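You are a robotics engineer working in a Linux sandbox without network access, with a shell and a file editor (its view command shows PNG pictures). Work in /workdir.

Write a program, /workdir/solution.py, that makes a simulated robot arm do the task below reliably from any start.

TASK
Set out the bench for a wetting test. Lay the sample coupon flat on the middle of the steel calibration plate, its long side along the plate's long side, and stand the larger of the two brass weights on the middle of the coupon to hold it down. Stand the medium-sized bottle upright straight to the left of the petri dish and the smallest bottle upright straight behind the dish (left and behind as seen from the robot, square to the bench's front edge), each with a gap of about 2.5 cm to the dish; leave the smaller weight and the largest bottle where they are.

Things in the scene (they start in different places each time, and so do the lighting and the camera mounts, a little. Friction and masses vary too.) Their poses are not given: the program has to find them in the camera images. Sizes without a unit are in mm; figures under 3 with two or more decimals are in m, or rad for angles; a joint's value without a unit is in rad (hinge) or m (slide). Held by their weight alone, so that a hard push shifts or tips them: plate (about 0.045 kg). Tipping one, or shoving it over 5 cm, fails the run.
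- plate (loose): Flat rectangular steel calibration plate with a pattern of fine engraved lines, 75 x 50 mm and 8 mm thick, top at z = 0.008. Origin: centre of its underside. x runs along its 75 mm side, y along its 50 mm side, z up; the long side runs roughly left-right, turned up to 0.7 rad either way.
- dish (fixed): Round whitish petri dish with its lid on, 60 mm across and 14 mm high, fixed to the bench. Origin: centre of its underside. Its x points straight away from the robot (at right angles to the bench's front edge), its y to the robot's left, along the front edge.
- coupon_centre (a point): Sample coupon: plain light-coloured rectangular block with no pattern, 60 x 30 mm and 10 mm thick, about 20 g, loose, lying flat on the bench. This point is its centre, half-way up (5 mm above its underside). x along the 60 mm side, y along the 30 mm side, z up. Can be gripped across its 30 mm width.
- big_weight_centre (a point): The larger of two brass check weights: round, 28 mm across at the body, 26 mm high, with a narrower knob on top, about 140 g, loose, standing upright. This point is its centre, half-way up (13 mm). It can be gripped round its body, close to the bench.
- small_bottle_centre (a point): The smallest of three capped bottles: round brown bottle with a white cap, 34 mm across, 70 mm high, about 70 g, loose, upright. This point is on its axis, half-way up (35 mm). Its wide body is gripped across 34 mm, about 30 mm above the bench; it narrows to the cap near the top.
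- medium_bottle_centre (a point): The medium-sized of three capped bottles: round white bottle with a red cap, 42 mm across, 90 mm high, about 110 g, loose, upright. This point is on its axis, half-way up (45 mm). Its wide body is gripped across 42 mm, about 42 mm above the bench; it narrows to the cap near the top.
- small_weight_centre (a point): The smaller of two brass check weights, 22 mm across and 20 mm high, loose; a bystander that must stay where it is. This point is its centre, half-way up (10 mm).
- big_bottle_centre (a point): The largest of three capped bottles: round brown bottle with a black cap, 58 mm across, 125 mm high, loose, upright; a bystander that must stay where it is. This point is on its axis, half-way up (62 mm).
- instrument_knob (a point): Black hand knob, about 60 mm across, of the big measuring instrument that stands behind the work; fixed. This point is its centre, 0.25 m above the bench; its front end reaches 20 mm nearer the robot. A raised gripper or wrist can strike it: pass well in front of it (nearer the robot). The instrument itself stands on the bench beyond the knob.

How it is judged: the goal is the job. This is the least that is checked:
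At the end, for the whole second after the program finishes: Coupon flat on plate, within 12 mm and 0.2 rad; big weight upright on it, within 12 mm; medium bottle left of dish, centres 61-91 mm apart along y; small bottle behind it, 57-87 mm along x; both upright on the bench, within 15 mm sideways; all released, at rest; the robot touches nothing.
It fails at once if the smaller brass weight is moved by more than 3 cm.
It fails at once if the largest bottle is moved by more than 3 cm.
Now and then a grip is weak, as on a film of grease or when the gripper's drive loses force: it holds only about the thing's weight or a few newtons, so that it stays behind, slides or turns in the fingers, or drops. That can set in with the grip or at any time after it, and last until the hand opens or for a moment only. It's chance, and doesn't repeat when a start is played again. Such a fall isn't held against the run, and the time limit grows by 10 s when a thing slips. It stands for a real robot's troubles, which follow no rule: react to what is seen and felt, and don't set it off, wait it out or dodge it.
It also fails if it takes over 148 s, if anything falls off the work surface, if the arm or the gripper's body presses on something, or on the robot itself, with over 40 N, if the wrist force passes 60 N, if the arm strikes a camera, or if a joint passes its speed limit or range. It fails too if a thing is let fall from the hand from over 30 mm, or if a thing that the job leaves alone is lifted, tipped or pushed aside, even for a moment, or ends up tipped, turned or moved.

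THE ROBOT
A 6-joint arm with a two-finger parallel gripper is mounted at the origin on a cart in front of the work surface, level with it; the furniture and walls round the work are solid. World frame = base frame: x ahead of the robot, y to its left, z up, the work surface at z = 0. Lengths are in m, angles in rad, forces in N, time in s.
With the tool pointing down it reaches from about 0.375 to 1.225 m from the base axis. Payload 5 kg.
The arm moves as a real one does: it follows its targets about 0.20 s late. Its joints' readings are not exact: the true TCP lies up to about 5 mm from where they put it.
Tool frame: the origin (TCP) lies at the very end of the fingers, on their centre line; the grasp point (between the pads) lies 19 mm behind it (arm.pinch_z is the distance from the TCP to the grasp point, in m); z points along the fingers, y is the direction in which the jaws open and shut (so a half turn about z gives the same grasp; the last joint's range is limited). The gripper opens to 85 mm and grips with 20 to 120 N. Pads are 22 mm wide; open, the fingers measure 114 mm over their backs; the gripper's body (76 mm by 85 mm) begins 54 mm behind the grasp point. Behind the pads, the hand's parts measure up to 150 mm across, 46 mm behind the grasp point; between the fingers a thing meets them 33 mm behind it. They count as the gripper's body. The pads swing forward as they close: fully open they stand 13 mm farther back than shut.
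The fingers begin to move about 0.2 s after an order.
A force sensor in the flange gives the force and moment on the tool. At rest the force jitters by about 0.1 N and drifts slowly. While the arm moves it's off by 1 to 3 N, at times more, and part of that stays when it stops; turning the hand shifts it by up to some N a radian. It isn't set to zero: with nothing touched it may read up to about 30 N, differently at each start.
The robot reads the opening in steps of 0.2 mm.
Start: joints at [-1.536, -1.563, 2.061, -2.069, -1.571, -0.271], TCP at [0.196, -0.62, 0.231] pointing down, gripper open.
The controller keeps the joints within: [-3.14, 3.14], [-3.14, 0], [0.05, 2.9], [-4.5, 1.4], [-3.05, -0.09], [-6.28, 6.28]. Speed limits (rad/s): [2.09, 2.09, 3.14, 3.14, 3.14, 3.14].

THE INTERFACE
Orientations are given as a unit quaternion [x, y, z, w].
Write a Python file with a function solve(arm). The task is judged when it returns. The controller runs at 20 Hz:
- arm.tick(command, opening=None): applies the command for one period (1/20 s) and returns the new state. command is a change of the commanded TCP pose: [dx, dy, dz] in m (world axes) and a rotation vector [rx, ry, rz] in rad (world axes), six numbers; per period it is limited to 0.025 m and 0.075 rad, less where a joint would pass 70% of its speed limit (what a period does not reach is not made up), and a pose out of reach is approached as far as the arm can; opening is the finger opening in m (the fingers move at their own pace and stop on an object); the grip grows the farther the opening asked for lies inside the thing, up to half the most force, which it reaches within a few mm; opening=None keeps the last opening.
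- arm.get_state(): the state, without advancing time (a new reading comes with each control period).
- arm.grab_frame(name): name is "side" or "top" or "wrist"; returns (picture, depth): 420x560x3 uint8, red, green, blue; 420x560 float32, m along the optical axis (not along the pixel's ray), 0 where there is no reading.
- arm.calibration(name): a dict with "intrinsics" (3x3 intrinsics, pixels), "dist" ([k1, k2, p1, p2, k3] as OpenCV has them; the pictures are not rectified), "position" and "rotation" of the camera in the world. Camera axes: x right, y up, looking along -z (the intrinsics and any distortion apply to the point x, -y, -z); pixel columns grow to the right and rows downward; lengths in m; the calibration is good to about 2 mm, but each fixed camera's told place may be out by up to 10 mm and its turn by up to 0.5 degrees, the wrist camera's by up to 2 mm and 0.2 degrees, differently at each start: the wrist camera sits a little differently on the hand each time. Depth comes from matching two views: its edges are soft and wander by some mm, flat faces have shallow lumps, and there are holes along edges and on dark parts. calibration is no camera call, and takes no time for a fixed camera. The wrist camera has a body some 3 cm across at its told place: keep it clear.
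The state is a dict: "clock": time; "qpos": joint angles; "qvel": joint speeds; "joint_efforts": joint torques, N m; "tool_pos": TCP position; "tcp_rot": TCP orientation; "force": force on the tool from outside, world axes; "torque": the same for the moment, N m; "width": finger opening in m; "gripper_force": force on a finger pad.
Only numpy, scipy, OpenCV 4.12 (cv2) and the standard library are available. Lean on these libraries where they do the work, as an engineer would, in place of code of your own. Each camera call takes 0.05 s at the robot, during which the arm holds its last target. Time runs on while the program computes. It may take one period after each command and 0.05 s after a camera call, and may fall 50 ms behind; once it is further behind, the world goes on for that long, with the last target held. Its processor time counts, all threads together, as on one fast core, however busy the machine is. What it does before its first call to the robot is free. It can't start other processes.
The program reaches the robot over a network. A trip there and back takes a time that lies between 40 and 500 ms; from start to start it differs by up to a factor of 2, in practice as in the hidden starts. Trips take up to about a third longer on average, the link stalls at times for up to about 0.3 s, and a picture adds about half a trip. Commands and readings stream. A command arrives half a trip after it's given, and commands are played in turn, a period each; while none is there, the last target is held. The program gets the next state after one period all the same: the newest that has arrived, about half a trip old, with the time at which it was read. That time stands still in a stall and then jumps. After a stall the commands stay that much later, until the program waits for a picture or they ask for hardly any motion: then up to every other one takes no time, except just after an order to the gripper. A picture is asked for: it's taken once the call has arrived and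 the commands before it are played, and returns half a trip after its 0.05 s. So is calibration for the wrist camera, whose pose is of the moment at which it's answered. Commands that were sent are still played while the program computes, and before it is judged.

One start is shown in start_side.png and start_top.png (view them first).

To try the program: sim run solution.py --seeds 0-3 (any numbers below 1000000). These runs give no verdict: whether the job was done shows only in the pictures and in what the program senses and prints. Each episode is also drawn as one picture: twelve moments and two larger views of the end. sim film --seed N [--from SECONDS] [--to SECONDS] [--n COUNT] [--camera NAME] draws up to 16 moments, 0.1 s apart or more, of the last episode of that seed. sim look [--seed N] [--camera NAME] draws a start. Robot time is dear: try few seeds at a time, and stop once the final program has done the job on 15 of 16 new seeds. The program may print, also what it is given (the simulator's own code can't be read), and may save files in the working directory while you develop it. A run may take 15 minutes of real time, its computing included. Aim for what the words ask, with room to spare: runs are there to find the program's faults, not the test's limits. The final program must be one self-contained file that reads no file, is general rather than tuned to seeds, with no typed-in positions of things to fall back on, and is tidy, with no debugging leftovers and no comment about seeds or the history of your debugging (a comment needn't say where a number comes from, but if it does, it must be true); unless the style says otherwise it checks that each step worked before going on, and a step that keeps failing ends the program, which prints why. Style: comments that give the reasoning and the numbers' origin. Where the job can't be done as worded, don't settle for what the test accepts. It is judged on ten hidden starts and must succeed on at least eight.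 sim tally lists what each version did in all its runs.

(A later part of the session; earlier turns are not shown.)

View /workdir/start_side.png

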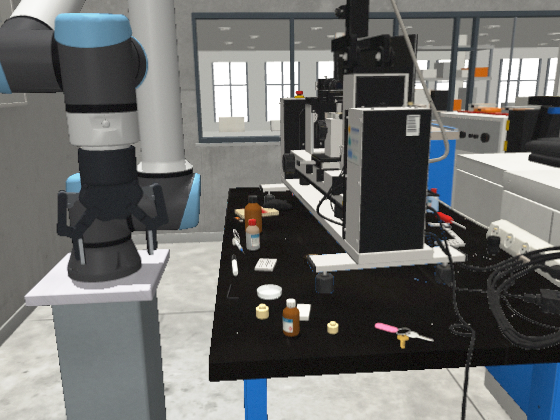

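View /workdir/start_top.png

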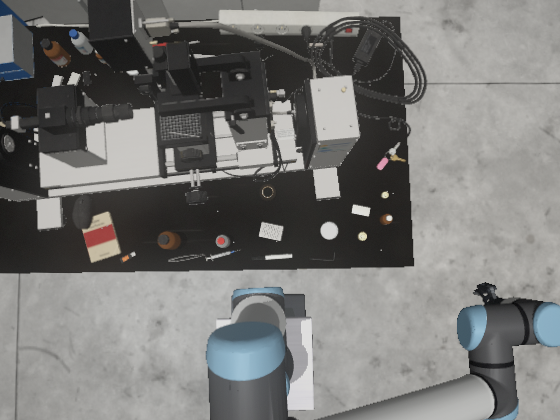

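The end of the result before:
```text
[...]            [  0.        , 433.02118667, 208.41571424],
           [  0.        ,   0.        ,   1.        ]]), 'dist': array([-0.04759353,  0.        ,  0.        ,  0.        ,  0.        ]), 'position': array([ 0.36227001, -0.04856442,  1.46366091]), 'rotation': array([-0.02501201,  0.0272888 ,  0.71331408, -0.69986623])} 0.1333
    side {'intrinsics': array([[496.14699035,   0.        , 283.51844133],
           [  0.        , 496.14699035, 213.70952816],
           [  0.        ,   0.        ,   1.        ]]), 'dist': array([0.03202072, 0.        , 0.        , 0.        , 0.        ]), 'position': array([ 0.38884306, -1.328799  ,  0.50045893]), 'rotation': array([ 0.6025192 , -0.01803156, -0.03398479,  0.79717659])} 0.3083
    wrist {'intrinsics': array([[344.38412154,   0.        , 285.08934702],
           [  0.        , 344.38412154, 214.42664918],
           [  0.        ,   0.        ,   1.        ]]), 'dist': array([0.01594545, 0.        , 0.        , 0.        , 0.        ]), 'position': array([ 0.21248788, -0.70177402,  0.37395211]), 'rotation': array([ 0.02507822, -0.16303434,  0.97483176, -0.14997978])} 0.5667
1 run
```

```bash
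cd /workdir; cat > vis.py <<'E'
import numpy as np,cv2,pickle
from scipy.spatial.transform import Rotation as R
def cloud(depth,cal):
    v,u=np.mgrid[:420,:560]
    n=cv2.undistortPoints(np.stack([u,v],-1).reshape(-1,1,2).astype(np.float32),cal['intrinsics'],cal['dist']).reshape(420,560,2)
    rays=np.dstack([n[...,0],-n[...,1],-np.ones((420,560))])@R.from_quat(cal['rotation']).as_matrix().T
    P=cal['position']+rays*depth[...,None]; P[depth==0]=np.nan
    return P
def hmap(z,lo,hi):
    c=cv2.applyColorMap(np.clip(np.nan_to_num((z-lo)/(hi-lo))*255,0,255).astype(np.uint8),cv2.COLORMAP_TURBO); c[np.isnan(z)]=0; return c
E
python3 -c "
from vis import *
o=pickle.load(open('d/p0.pkl','rb'))
(im,d),c=o['top'];P=cloud(d,c)
f=lambda a:cv2.resize(a[100:290,60:440],None,fx=4,fy=4,interpolation=0)
cv2.imwrite('m.png',np.vstack([f(im[...,::-1]),f(hmap(P[...,2],-.02,.1))]))
for n,(u,v) in dict(dish=(264,222),plate=(328,222),coup=(355,198),med=(385,178),small=(386,207),sw=(359,228),bw=(216,231),big=(152,228),knob=(191,186),foot=(322,173),ring=(262,181),pen=(275,246),syr=(215,245),keys=(378,152),corner=(404,252),box=(97,226),inst=(330,120)).items(): print(n,P[v,u].round(3),im[v,u])
s=o['s'];Rt=R.from_quat(s['tcp_rot']);c=o['wrist'][1]
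print(Rt.inv().apply(c['position']-s['tool_pos']),(Rt.inv()*R.from_quat(c['rotation'])).as_matrix().round(3),Rt.as_matrix())
print(np.nanstd(np.array([x[1] for x in o['top2']])[:,190:240,170:340],0).mean())
"
```

View /workdir/m.png

```text
dish [ 0.425 -0.011  0.012] [230 233 225]
plate [ 0.421 -0.226  0.012] [180 177 169]
coup [ 0.501 -0.321  0.002] [227 225 214]
med [ 0.557 -0.407  0.078] [203  79  72]
small [ 0.464 -0.41   0.063] [228 225 214]
sw [ 0.399 -0.33   0.009] [238 229 191]
bw [0.397 0.149 0.024] [240 233 195]
big [0.408 0.334 0.123] [64 64 60]
knob [0.516 0.18  0.285] [63 62 59]
foot [ 0.577 -0.203  0.079] [220 220 212]
ring [ 0.566 -0.006 -0.006] [28 27 24]
pen [ 0.344 -0.047  0.008] [223 222 212]
syr [0.351 0.154 0.012] [170 171 163]
keys [ 0.659 -0.407 -0.003] [227 158 175]
corner [nan nan nan] [25 23 22]
box [0.421 0.548 0.024] [158  58  56]
inst [ 0.654 -0.187  0.426] [219 217 209]
[ 0.08317785  0.00863975 -0.14260671] [[-0.     0.946  0.325]
 [ 1.     0.     0.   ]
 [ 0.     0.325 -0.946]] [[ 3.01043463e-01 -9.53610420e-01  8.34656002e-06]
 [-9.53610415e-01 -3.01043462e-01 -1.04724117e-04]
 [ 1.02378687e-04  2.35671443e-05 -9.99999994e-01]]
0.25478017
```

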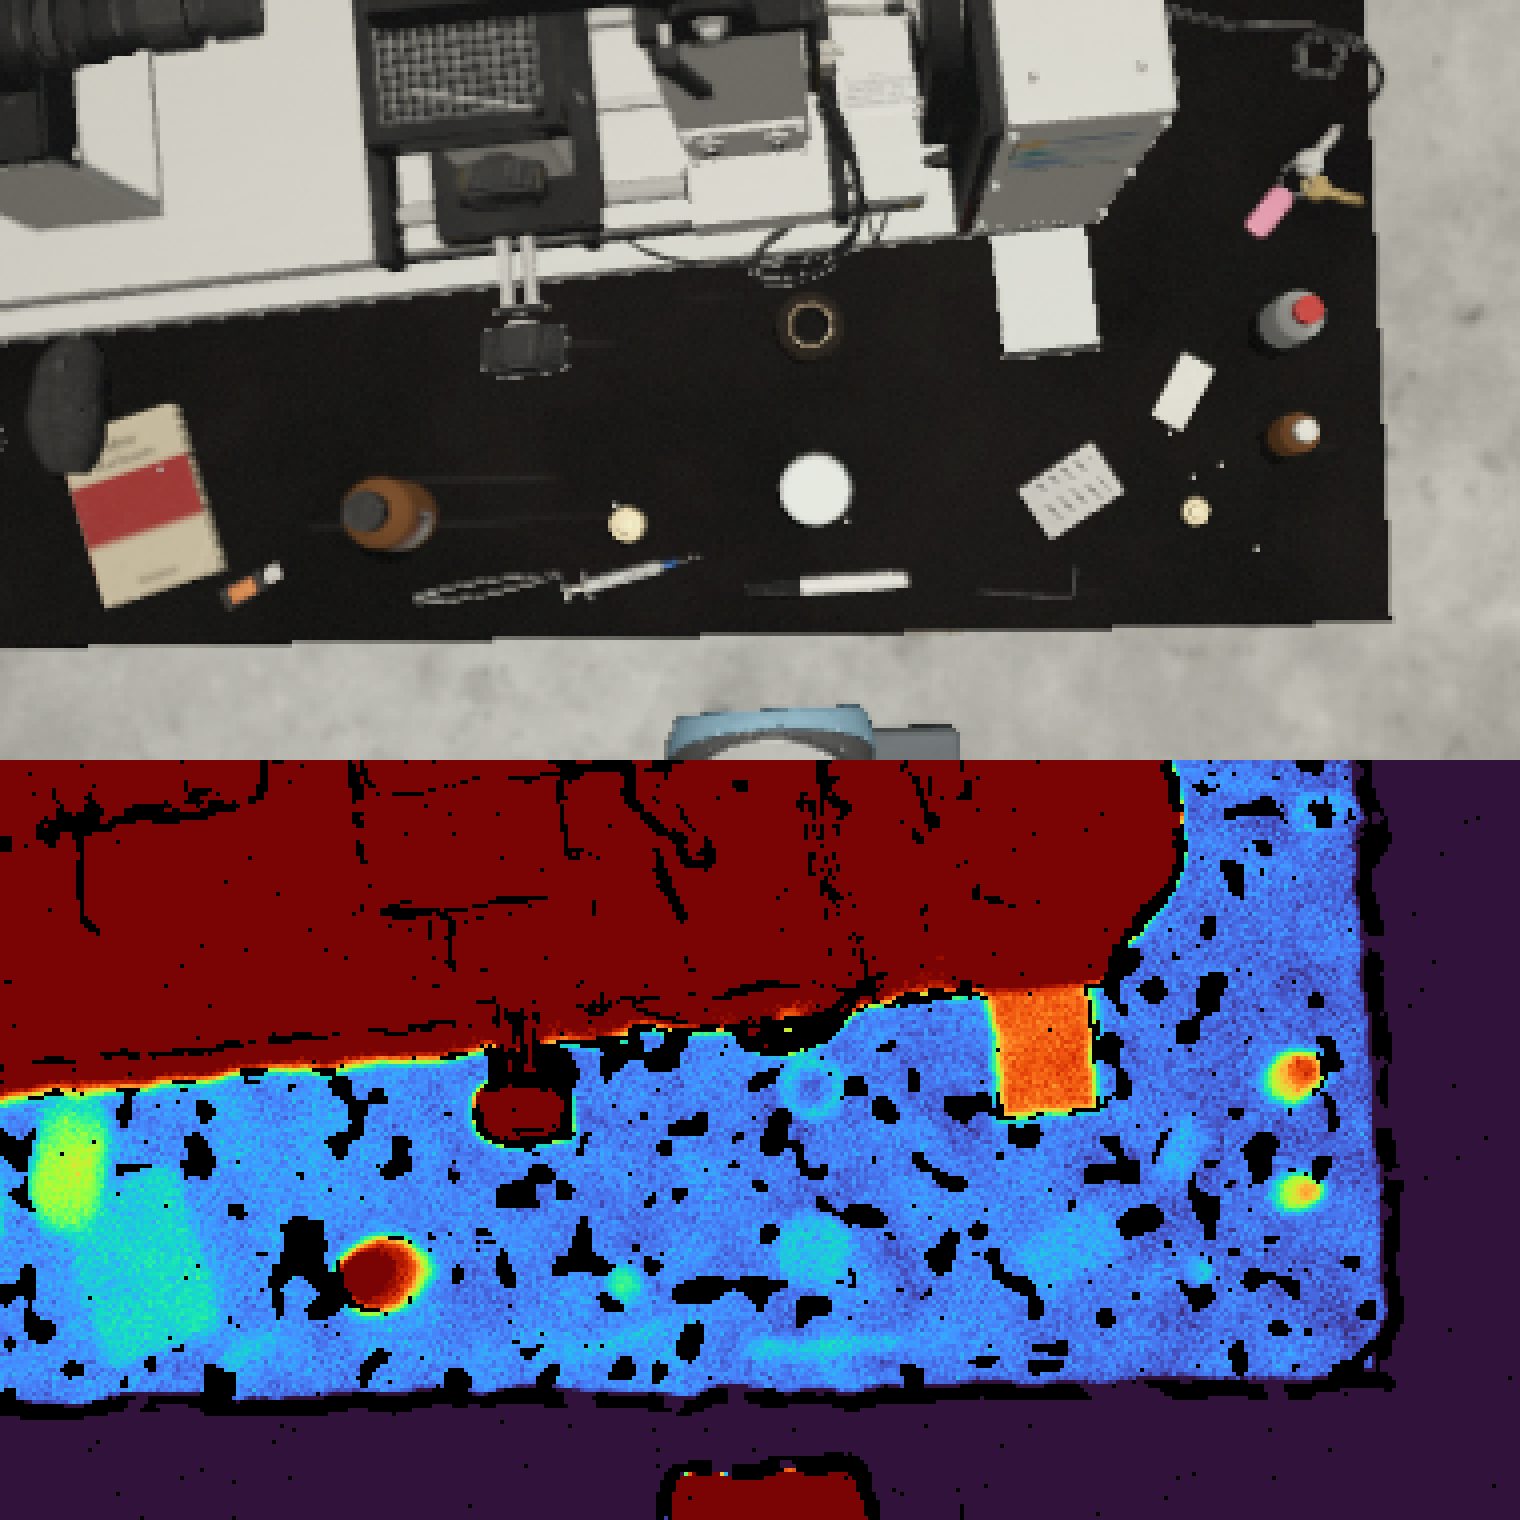

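```bash
cd /workdir; cat > probe1.py <<'E'
import numpy as np,pickle,time
from scipy.spatial.transform import Rotation as R
def down(yaw): return R.from_euler('z',yaw)*R.from_euler('x',np.pi)
def solve(arm):
    s=arm.get_state(); P=[s['tool_pos'].copy(),R.from_quat(s['tcp_rot'])]; log=[]; out={'w':[]}
    def tick(c,o=None):
        s=arm.tick(c,o); P[0]=P[0]+c[:3]; P[1]=R.from_rotvec(c[3:])*P[1]; log.append((P[0].copy(),s)); return s
    def move(p,r,v=.25):
        d=np.r_[np.array(p)-P[0],(r*P[1].inv()).as_rotvec()]
        n=int(max(np.linalg.norm(d[:3])/v,np.linalg.norm(d[3:])/1.2,.3)*1.57*20)+1
        for w in np.diff((1-np.cos(np.linspace(0,np.pi,n+1)))/2): tick(d*w)
    def wait(n,o=None):
        for _ in range(n): s=tick(np.zeros(6),o)
        return s
    def shot():
        wait(8); f=arm.grab_frame('wrist'); c=arm.calibration('wrist'); s=wait(1); out['w'].append((f,c,s))
        Rt=R.from_quat(s['tcp_rot'])
        print(round(s['clock'],2),(s['tool_pos']-P[0]).round(4),s['qpos'].round(2),Rt.inv().apply(c['position']-s['tool_pos']).round(4),(Rt.inv()*R.from_quat(c['rotation'])).as_rotvec().round(4),s['force'].round(1))
    out['top']=(arm.grab_frame('top'),arm.calibration('top'))
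    r=down(-np.pi)
    move([.5,-.38,.2],r); shot()
    move([.44,-.33,.15],r); shot()
    move([.42,-.15,.15],r); shot()
    out['top2']=arm.grab_frame('top'); out['side']=(arm.grab_frame('side'),arm.calibration('side'))
    move([.41,0,.15],r); shot()
    move([.40,.15,.15],r); shot()
    move([.42,-.11,.15],r); wait(1,.05); move([.42,-.11,.012],r); shot()
    f0=wait(3)['force']
    for i in range(150):
        s=tick(np.array([0,0,-.0002,0,0,0]))
        if s['force'][2]-f0[2]>3: break
    wait(15); move(P[0]+[0,0,.03],r); wait(25,0.0); shot()
    out['log']=log
    pickle.dump(out,open('d/p1.pkl','wb'))
E
sim run probe1.py --seeds 1; python3 -c "
from vis import *
o=pickle.load(open('d/p1.pkl','rb'))
rows=[]
for (im,d),c,s in o['w']:
    P=cloud(d,c); rows.append(np.vstack([im[...,::-1],hmap(P[...,2],-.01,.04)]))
    m=abs(P[...,2])<.006; print(np.median(P[m][:,2]),P[m][:,2].std())
rows.append(np.vstack([o['top2'][0],o['side'][0][0]])[...,::-1])
cv2.imwrite('m.png',np.vstack([np.hstack(rows[:4]),np.hstack(rows[4:])]))
for p,s in o['log'][-90:]: print(round(s['clock'],2),round(p[2],4),s['tool_pos'][2].round(4),s['force'].round(1),round(s['width'],4),s['gripper_force'])
"
```

View /workdir/m.png

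```text
seed 1: stopped at 17.80 s: the force at the wrist passed 60 N (17.8 s)
  peaks (forces smoothed over 0.04 s; joint_speed as a share of its limit): {'wrist_N': 61.21, 'joint_speed': 0.49}
  printed:
    3.35 [-0. -0.  0.] [-0.93 -1.57  2.13 -2.13 -1.57  2.21] [ 0.0832  0.0086 -0.1426] [2.0415 2.0423 0.3417] [-5.  -7.5 -3.5]
    4.66 [ 0. -0.  0.] [-0.97 -1.65  2.31 -2.24 -1.57  2.18] [ 0.0832  0.0086 -0.1426] [2.0414 2.0423 0.3417] [-4.6 -7.5 -4.5]
    6.52 [-0. -0.  0.] [-0.74 -1.86  2.48 -2.18 -1.57  2.4 ] [ 0.0832  0.0086 -0.1426] [2.0414 2.0423 0.3418] [-5.2 -7.2 -4.1]
    8.53 [-0. -0. -0.] [-0.44 -1.95  2.53 -2.14 -1.57  2.7 ] [ 0.0832  0.0086 -0.1426] [2.0414 2.0423 0.3418] [-4.5 -7.4 -3.5]
    10.19 [ 0.     -0.0001  0.    ] [-0.06 -1.91  2.5  -2.16 -1.57  3.08] [ 0.0832  0.0086 -0.1426] [2.0414 2.0423 0.3417] [-4.5 -7.4 -4.2]
    13.51 [-0.     -0.      0.0001] [-0.67 -1.59  2.63 -2.61 -1.57  2.47] [ 0.0832  0.0086 -0.1426] [2.0413 2.0424 0.3417] [-4.3 -6.7 -2.7]
seed 1 drawn, picture: /workdir/pics/film_2_1.png
1 run
Traceback (most recent call last):
  File "<string>", line 3, in <module>
    o=pickle.load(open('d/p1.pkl','rb'))
                  ~~~~^^^^^^^^^^^^^^^^^
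FileNotFoundError: [Errno 2] No such file or directory: 'd/p1.pkl'
```

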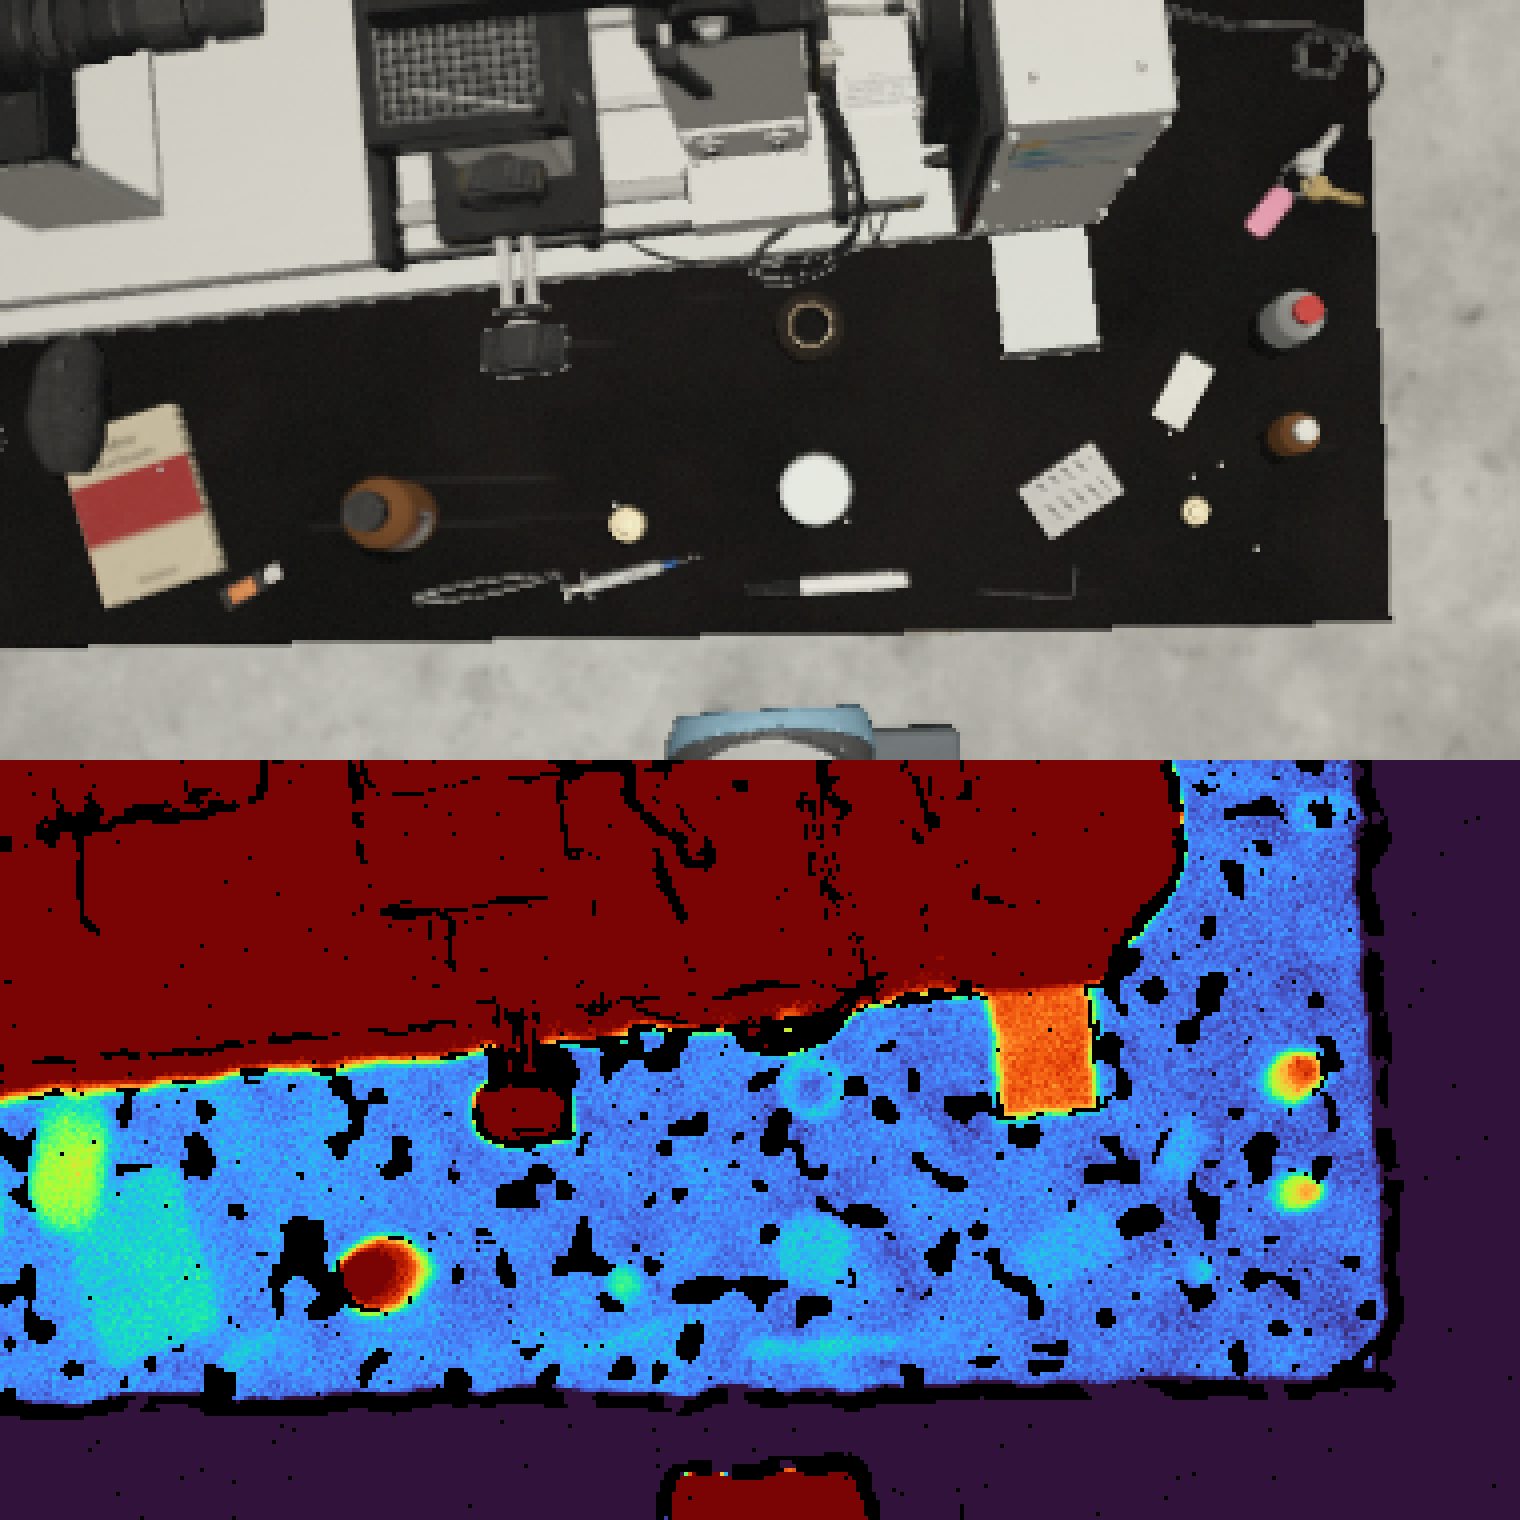

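```bash
cd /workdir; python3 - <<'E'
s=open('probe1.py').read()
a=s.index("    f0=wait(3)")
s=s[:a]+'''    out['log']=log
    pickle.dump(out,open('d/p1.pkl','wb'))
    wait(20,0.03); shot(); wait(20,0.0); shot(); wait(20,.05); move([.42,-.11,.002],r)
    pickle.dump(out,open('d/p1.pkl','wb'))
    f0=wait(10)['force']
    for i in range(250):
        s=tick(np.array([0,0,-.00005,0,0,0]))
        if s['force'][2]-f0[2]>2: break
    move(P[0]+[0,0,.005],r); wait(12)
    for p,s in log[-32:]: print(round(s['clock'],2),round(p[2],5),s['tool_pos'][2].round(5),s['force'].round(1),round(s['width'],4),s['gripper_force'])
    pickle.dump(out,open('d/p1.pkl','wb'))
'''
open('probe1.py','w').write(s)
E
sim run probe1.py --seeds 2; python3 -c "
from vis import *
o=pickle.load(open('d/p1.pkl','rb'))
rows=[]
for (im,d),c,s in o['w']:
    P=cloud(d,c); rows.append(np.vstack([im[...,::-1],hmap(P[...,2],-.01,.04)]))
    m=abs(P[...,2])<.006; print(np.median(P[m][:,2]),P[m][:,2].std())
cv2.imwrite('m.png',np.vstack([np.hstack(rows[:4]),np.hstack(rows[4:8])]))
"
```

View /workdir/m.png

```text
seed 2: stopped at 19.07 s: the force at the wrist passed 60 N (19.07 s)
  peaks (forces smoothed over 0.04 s; joint_speed as a share of its limit): {'wrist_N': 60.31, 'joint_speed': 0.49}
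  printed:
    3.41 [-0. -0.  0.] [-0.93 -1.57  2.13 -2.13 -1.57  2.21] [ 0.0832  0.0086 -0.1426] [2.0415 2.0423 0.3418] [ -2.2  -4.2 -13.2]
    4.77 [ 0.     -0.0001  0.0001] [-0.97 -1.65  2.31 -2.24 -1.57  2.18] [ 0.0832  0.0086 -0.1426] [2.0414 2.0423 0.3417] [ -1.5  -3.2 -12.2]
    6.67 [-0. -0. -0.] [-0.74 -1.86  2.48 -2.18 -1.57  2.4 ] [ 0.0832  0.0086 -0.1426] [2.0414 2.0423 0.3418] [ -2.5  -4.8 -13.6]
    8.78 [ 0.     -0.0001  0.0001] [-0.44 -1.95  2.53 -2.14 -1.57  2.7 ] [ 0.0832  0.0086 -0.1426] [2.0415 2.0424 0.3416] [ -2.   -4.8 -13.3]
    10.47 [-0.     -0.0001  0.    ] [-0.06 -1.91  2.5  -2.16 -1.57  3.08] [ 0.0832  0.0086 -0.1426] [2.0414 2.0424 0.3417] [ -2.2  -4.6 -14.2]
    13.83 [-0.     -0.      0.0001] [-0.67 -1.59  2.63 -2.61 -1.57  2.47] [ 0.0832  0.0086 -0.1426] [2.0414 2.0423 0.3418] [ -2.3  -3.7 -12.8]
    15.58 [-0. -0.  0.] [-0.67 -1.59  2.63 -2.61 -1.57  2.47] [ 0.0832  0.0086 -0.1426] [2.0413 2.0424 0.3417] [ -2.1  -3.7 -13.2]
    17.33 [-0.0001  0.     -0.    ] [-0.67 -1.59  2.63 -2.61 -1.57  2.47] [ 0.0832  0.0086 -0.1426] [2.0414 2.0424 0.3419] [ -2.4  -3.5 -13.4]
seed 2 drawn, picture: /workdir/pics/film_3_2.png
1 run
-7.578408200459297e-05 0.0010082366981612942
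-0.00043265220751434463 0.0009254536707776024
-0.00040738788995381414 0.0009655507302840887
-0.0004443692423981016 0.0010441641109139503
-0.0003805952370849741 0.0010804171281540442
-0.0004863231270155477 0.0009783182091224673
-0.00011685056606197675 0.0009525771741477284
-0.0001176262233804487 0.0009720002951165626
```

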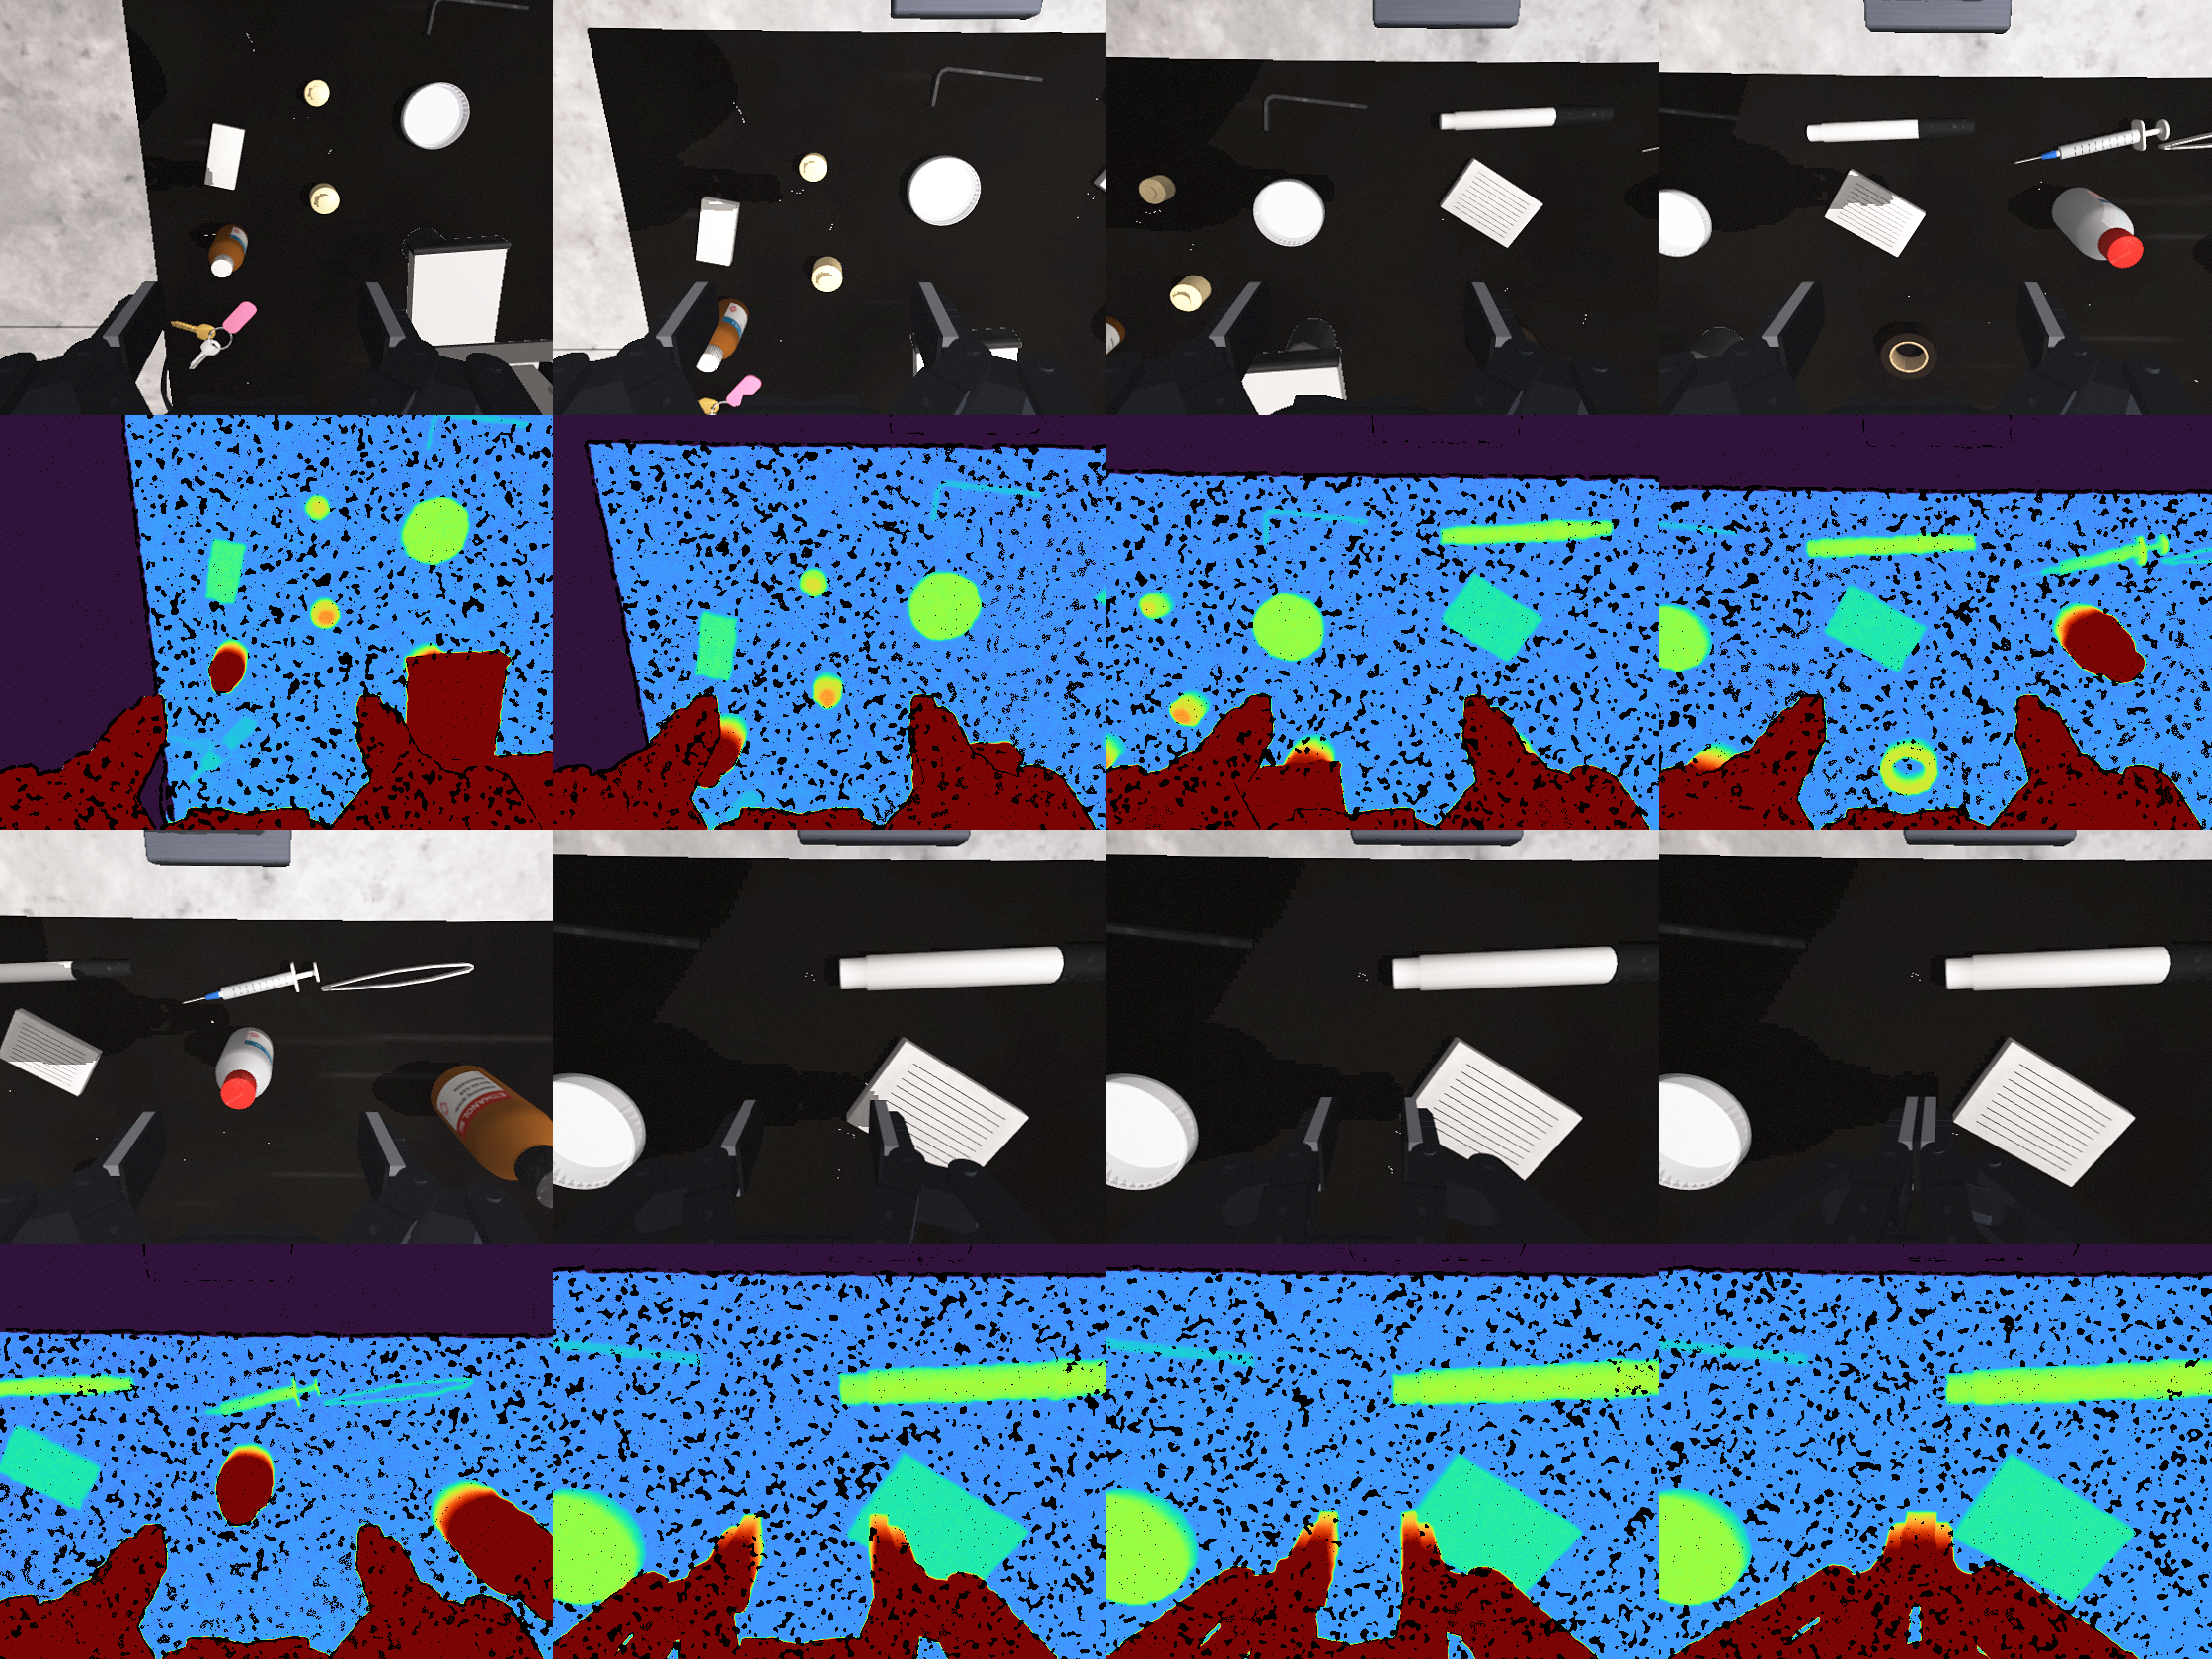

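```bash
cd /workdir; cat > prof.py <<'E'
from vis import *
o=pickle.load(open('d/p1.pkl','rb'))
def get(k,uv,rad,H):
    (im,d),c,s=o['w'][k];P=cloud(d,c);p=P[uv[1],uv[0]]
    m=(np.linalg.norm(P[...,:2]-p[:2],axis=-1)<rad)&(P[...,2]>H-.004)&(P[...,2]<H+.01)
    c0=np.array(cv2.minEnclosingCircle(P[m][:,:2].astype(np.float32))[0]);print(c0,im[m].mean(0),np.median(P[m][:,2]))
    r=np.linalg.norm(P[...,:2]-c0,axis=-1);m=(r<.04)&(P[...,2]<.11)
    I=np.full((800,330,3),60,np.uint8)
    for z in range(0,100,10): I[780-z*8]=110
    for z in range(0,41,10): I[:,z*8]=110
    for a,b,col in zip(r[m],P[m][:,2],im[m]): cv2.circle(I,(int(a*8000),int(780-b*8000)),1,[int(x) for x in col[::-1]],-1)
    return I
L=[get(4,(241,262),.03,.09),get(3,(470,252),.03,.09),get(0,(224,269),.03,.07),get(1,(277,280),.02,.026),get(1,(263,170),.02,.02)]
I=np.full((800,900,3),60,np.uint8)
for k,col in ((4,(255,0,0)),(6,(0,255,0)),(7,(0,0,255))):
    (im,d),c,s=o['w'][k];P=cloud(d,c);T=R.from_quat(s['tcp_rot']).inv().apply((P-s['tool_pos']).reshape(-1,3));T=T[T[:,2]<.004]
    for t in T[::3]: cv2.circle(I,(int(450+t[1]*5000),int(700+t[2]*5000)),0,col,-1)
for z in range(0,100,10): I[700-z*50//10]=110
for z in range(-80,81,10): I[:,450+z*5]=110
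cv2.imwrite('m.png',np.hstack(L+[I]))
for p,s in o['log'][-90:-20:2]: print(round(s['clock'],2),round(s['width'],4),s['gripper_force'],end=' | ')
E
python3 prof.py; for s in $(seq 10 29); do sim look --seed $s --camera top; done >/dev/null; python3 -c "
import cv2,numpy as np
ims=[cv2.imread(f'pics/look_{i}.png') for i in range(9,29)]
c=[cv2.resize(i[140:275,130:430],None,fx=1.7,fy=1.7,interpolation=cv2.INTER_CUBIC) for i in ims]
cv2.imwrite('m2.png',np.vstack([np.hstack(c[i:i+4]) for i in range(0,20,4)]))
"
```

View /workdir/m.png

View /workdir/m2.png

```text
[0.42403451 0.13013729] [244.01190476  64.8         56.85595238] 0.08944842681196563
[0.42436361 0.12952934] [235.6622807   64.13486842  56.3245614 ] 0.08942668937665374
[ 0.5643521  -0.42593706] [237.01980198 233.95709571 230.49174917] 0.06974256270486096
[ 0.51754671 -0.3292594 ] [253.02192982 251.72368421 232.78947368] 0.0250640724124018
[ 0.41544417 -0.3389937 ] [252.65198238 250.51101322 230.44933921] 0.01876177244800359
13.47 0.05 0.0 | 13.88 0.05 0.0 | 13.98 0.05 0.0 | 14.08 0.05 0.0 | 14.18 0.0441 0.0 | 14.28 0.0306 0.0 | 14.38 0.0299 0.0 | 14.48 0.0299 0.0 | 14.58 0.0299 0.0 | 14.68 0.0299 0.0 | 14.78 0.0299 0.0 | 14.88 0.0299 0.0 | 14.98 0.0299 0.0 | 15.08 0.0299 0.0 | 15.18 0.0299 0.0 | 15.58 0.0299 0.0 | 15.68 0.0299 0.0 | 15.78 0.0299 0.0 | 15.88 0.0299 0.0 | 15.98 0.0167 0.0 | 16.08 0.0017 0.0 | 16.18 0.0 0.0 | 16.28 0.0 0.0 | 16.38 0.0 0.0 | 16.48 0.0 0.0 | 16.58 0.0 0.0 | 16.68 0.0 0.0 | 16.78 0.0 0.0 | 16.88 0.0 0.0 | 16.98 0.0 0.0 | 17.38 0.0 0.0 | 17.48 0.0 0.0 | 17.58 0.0 0.0 | 17.68 0.0059 0.0 | 17.78 0.0208 0.0 |
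```

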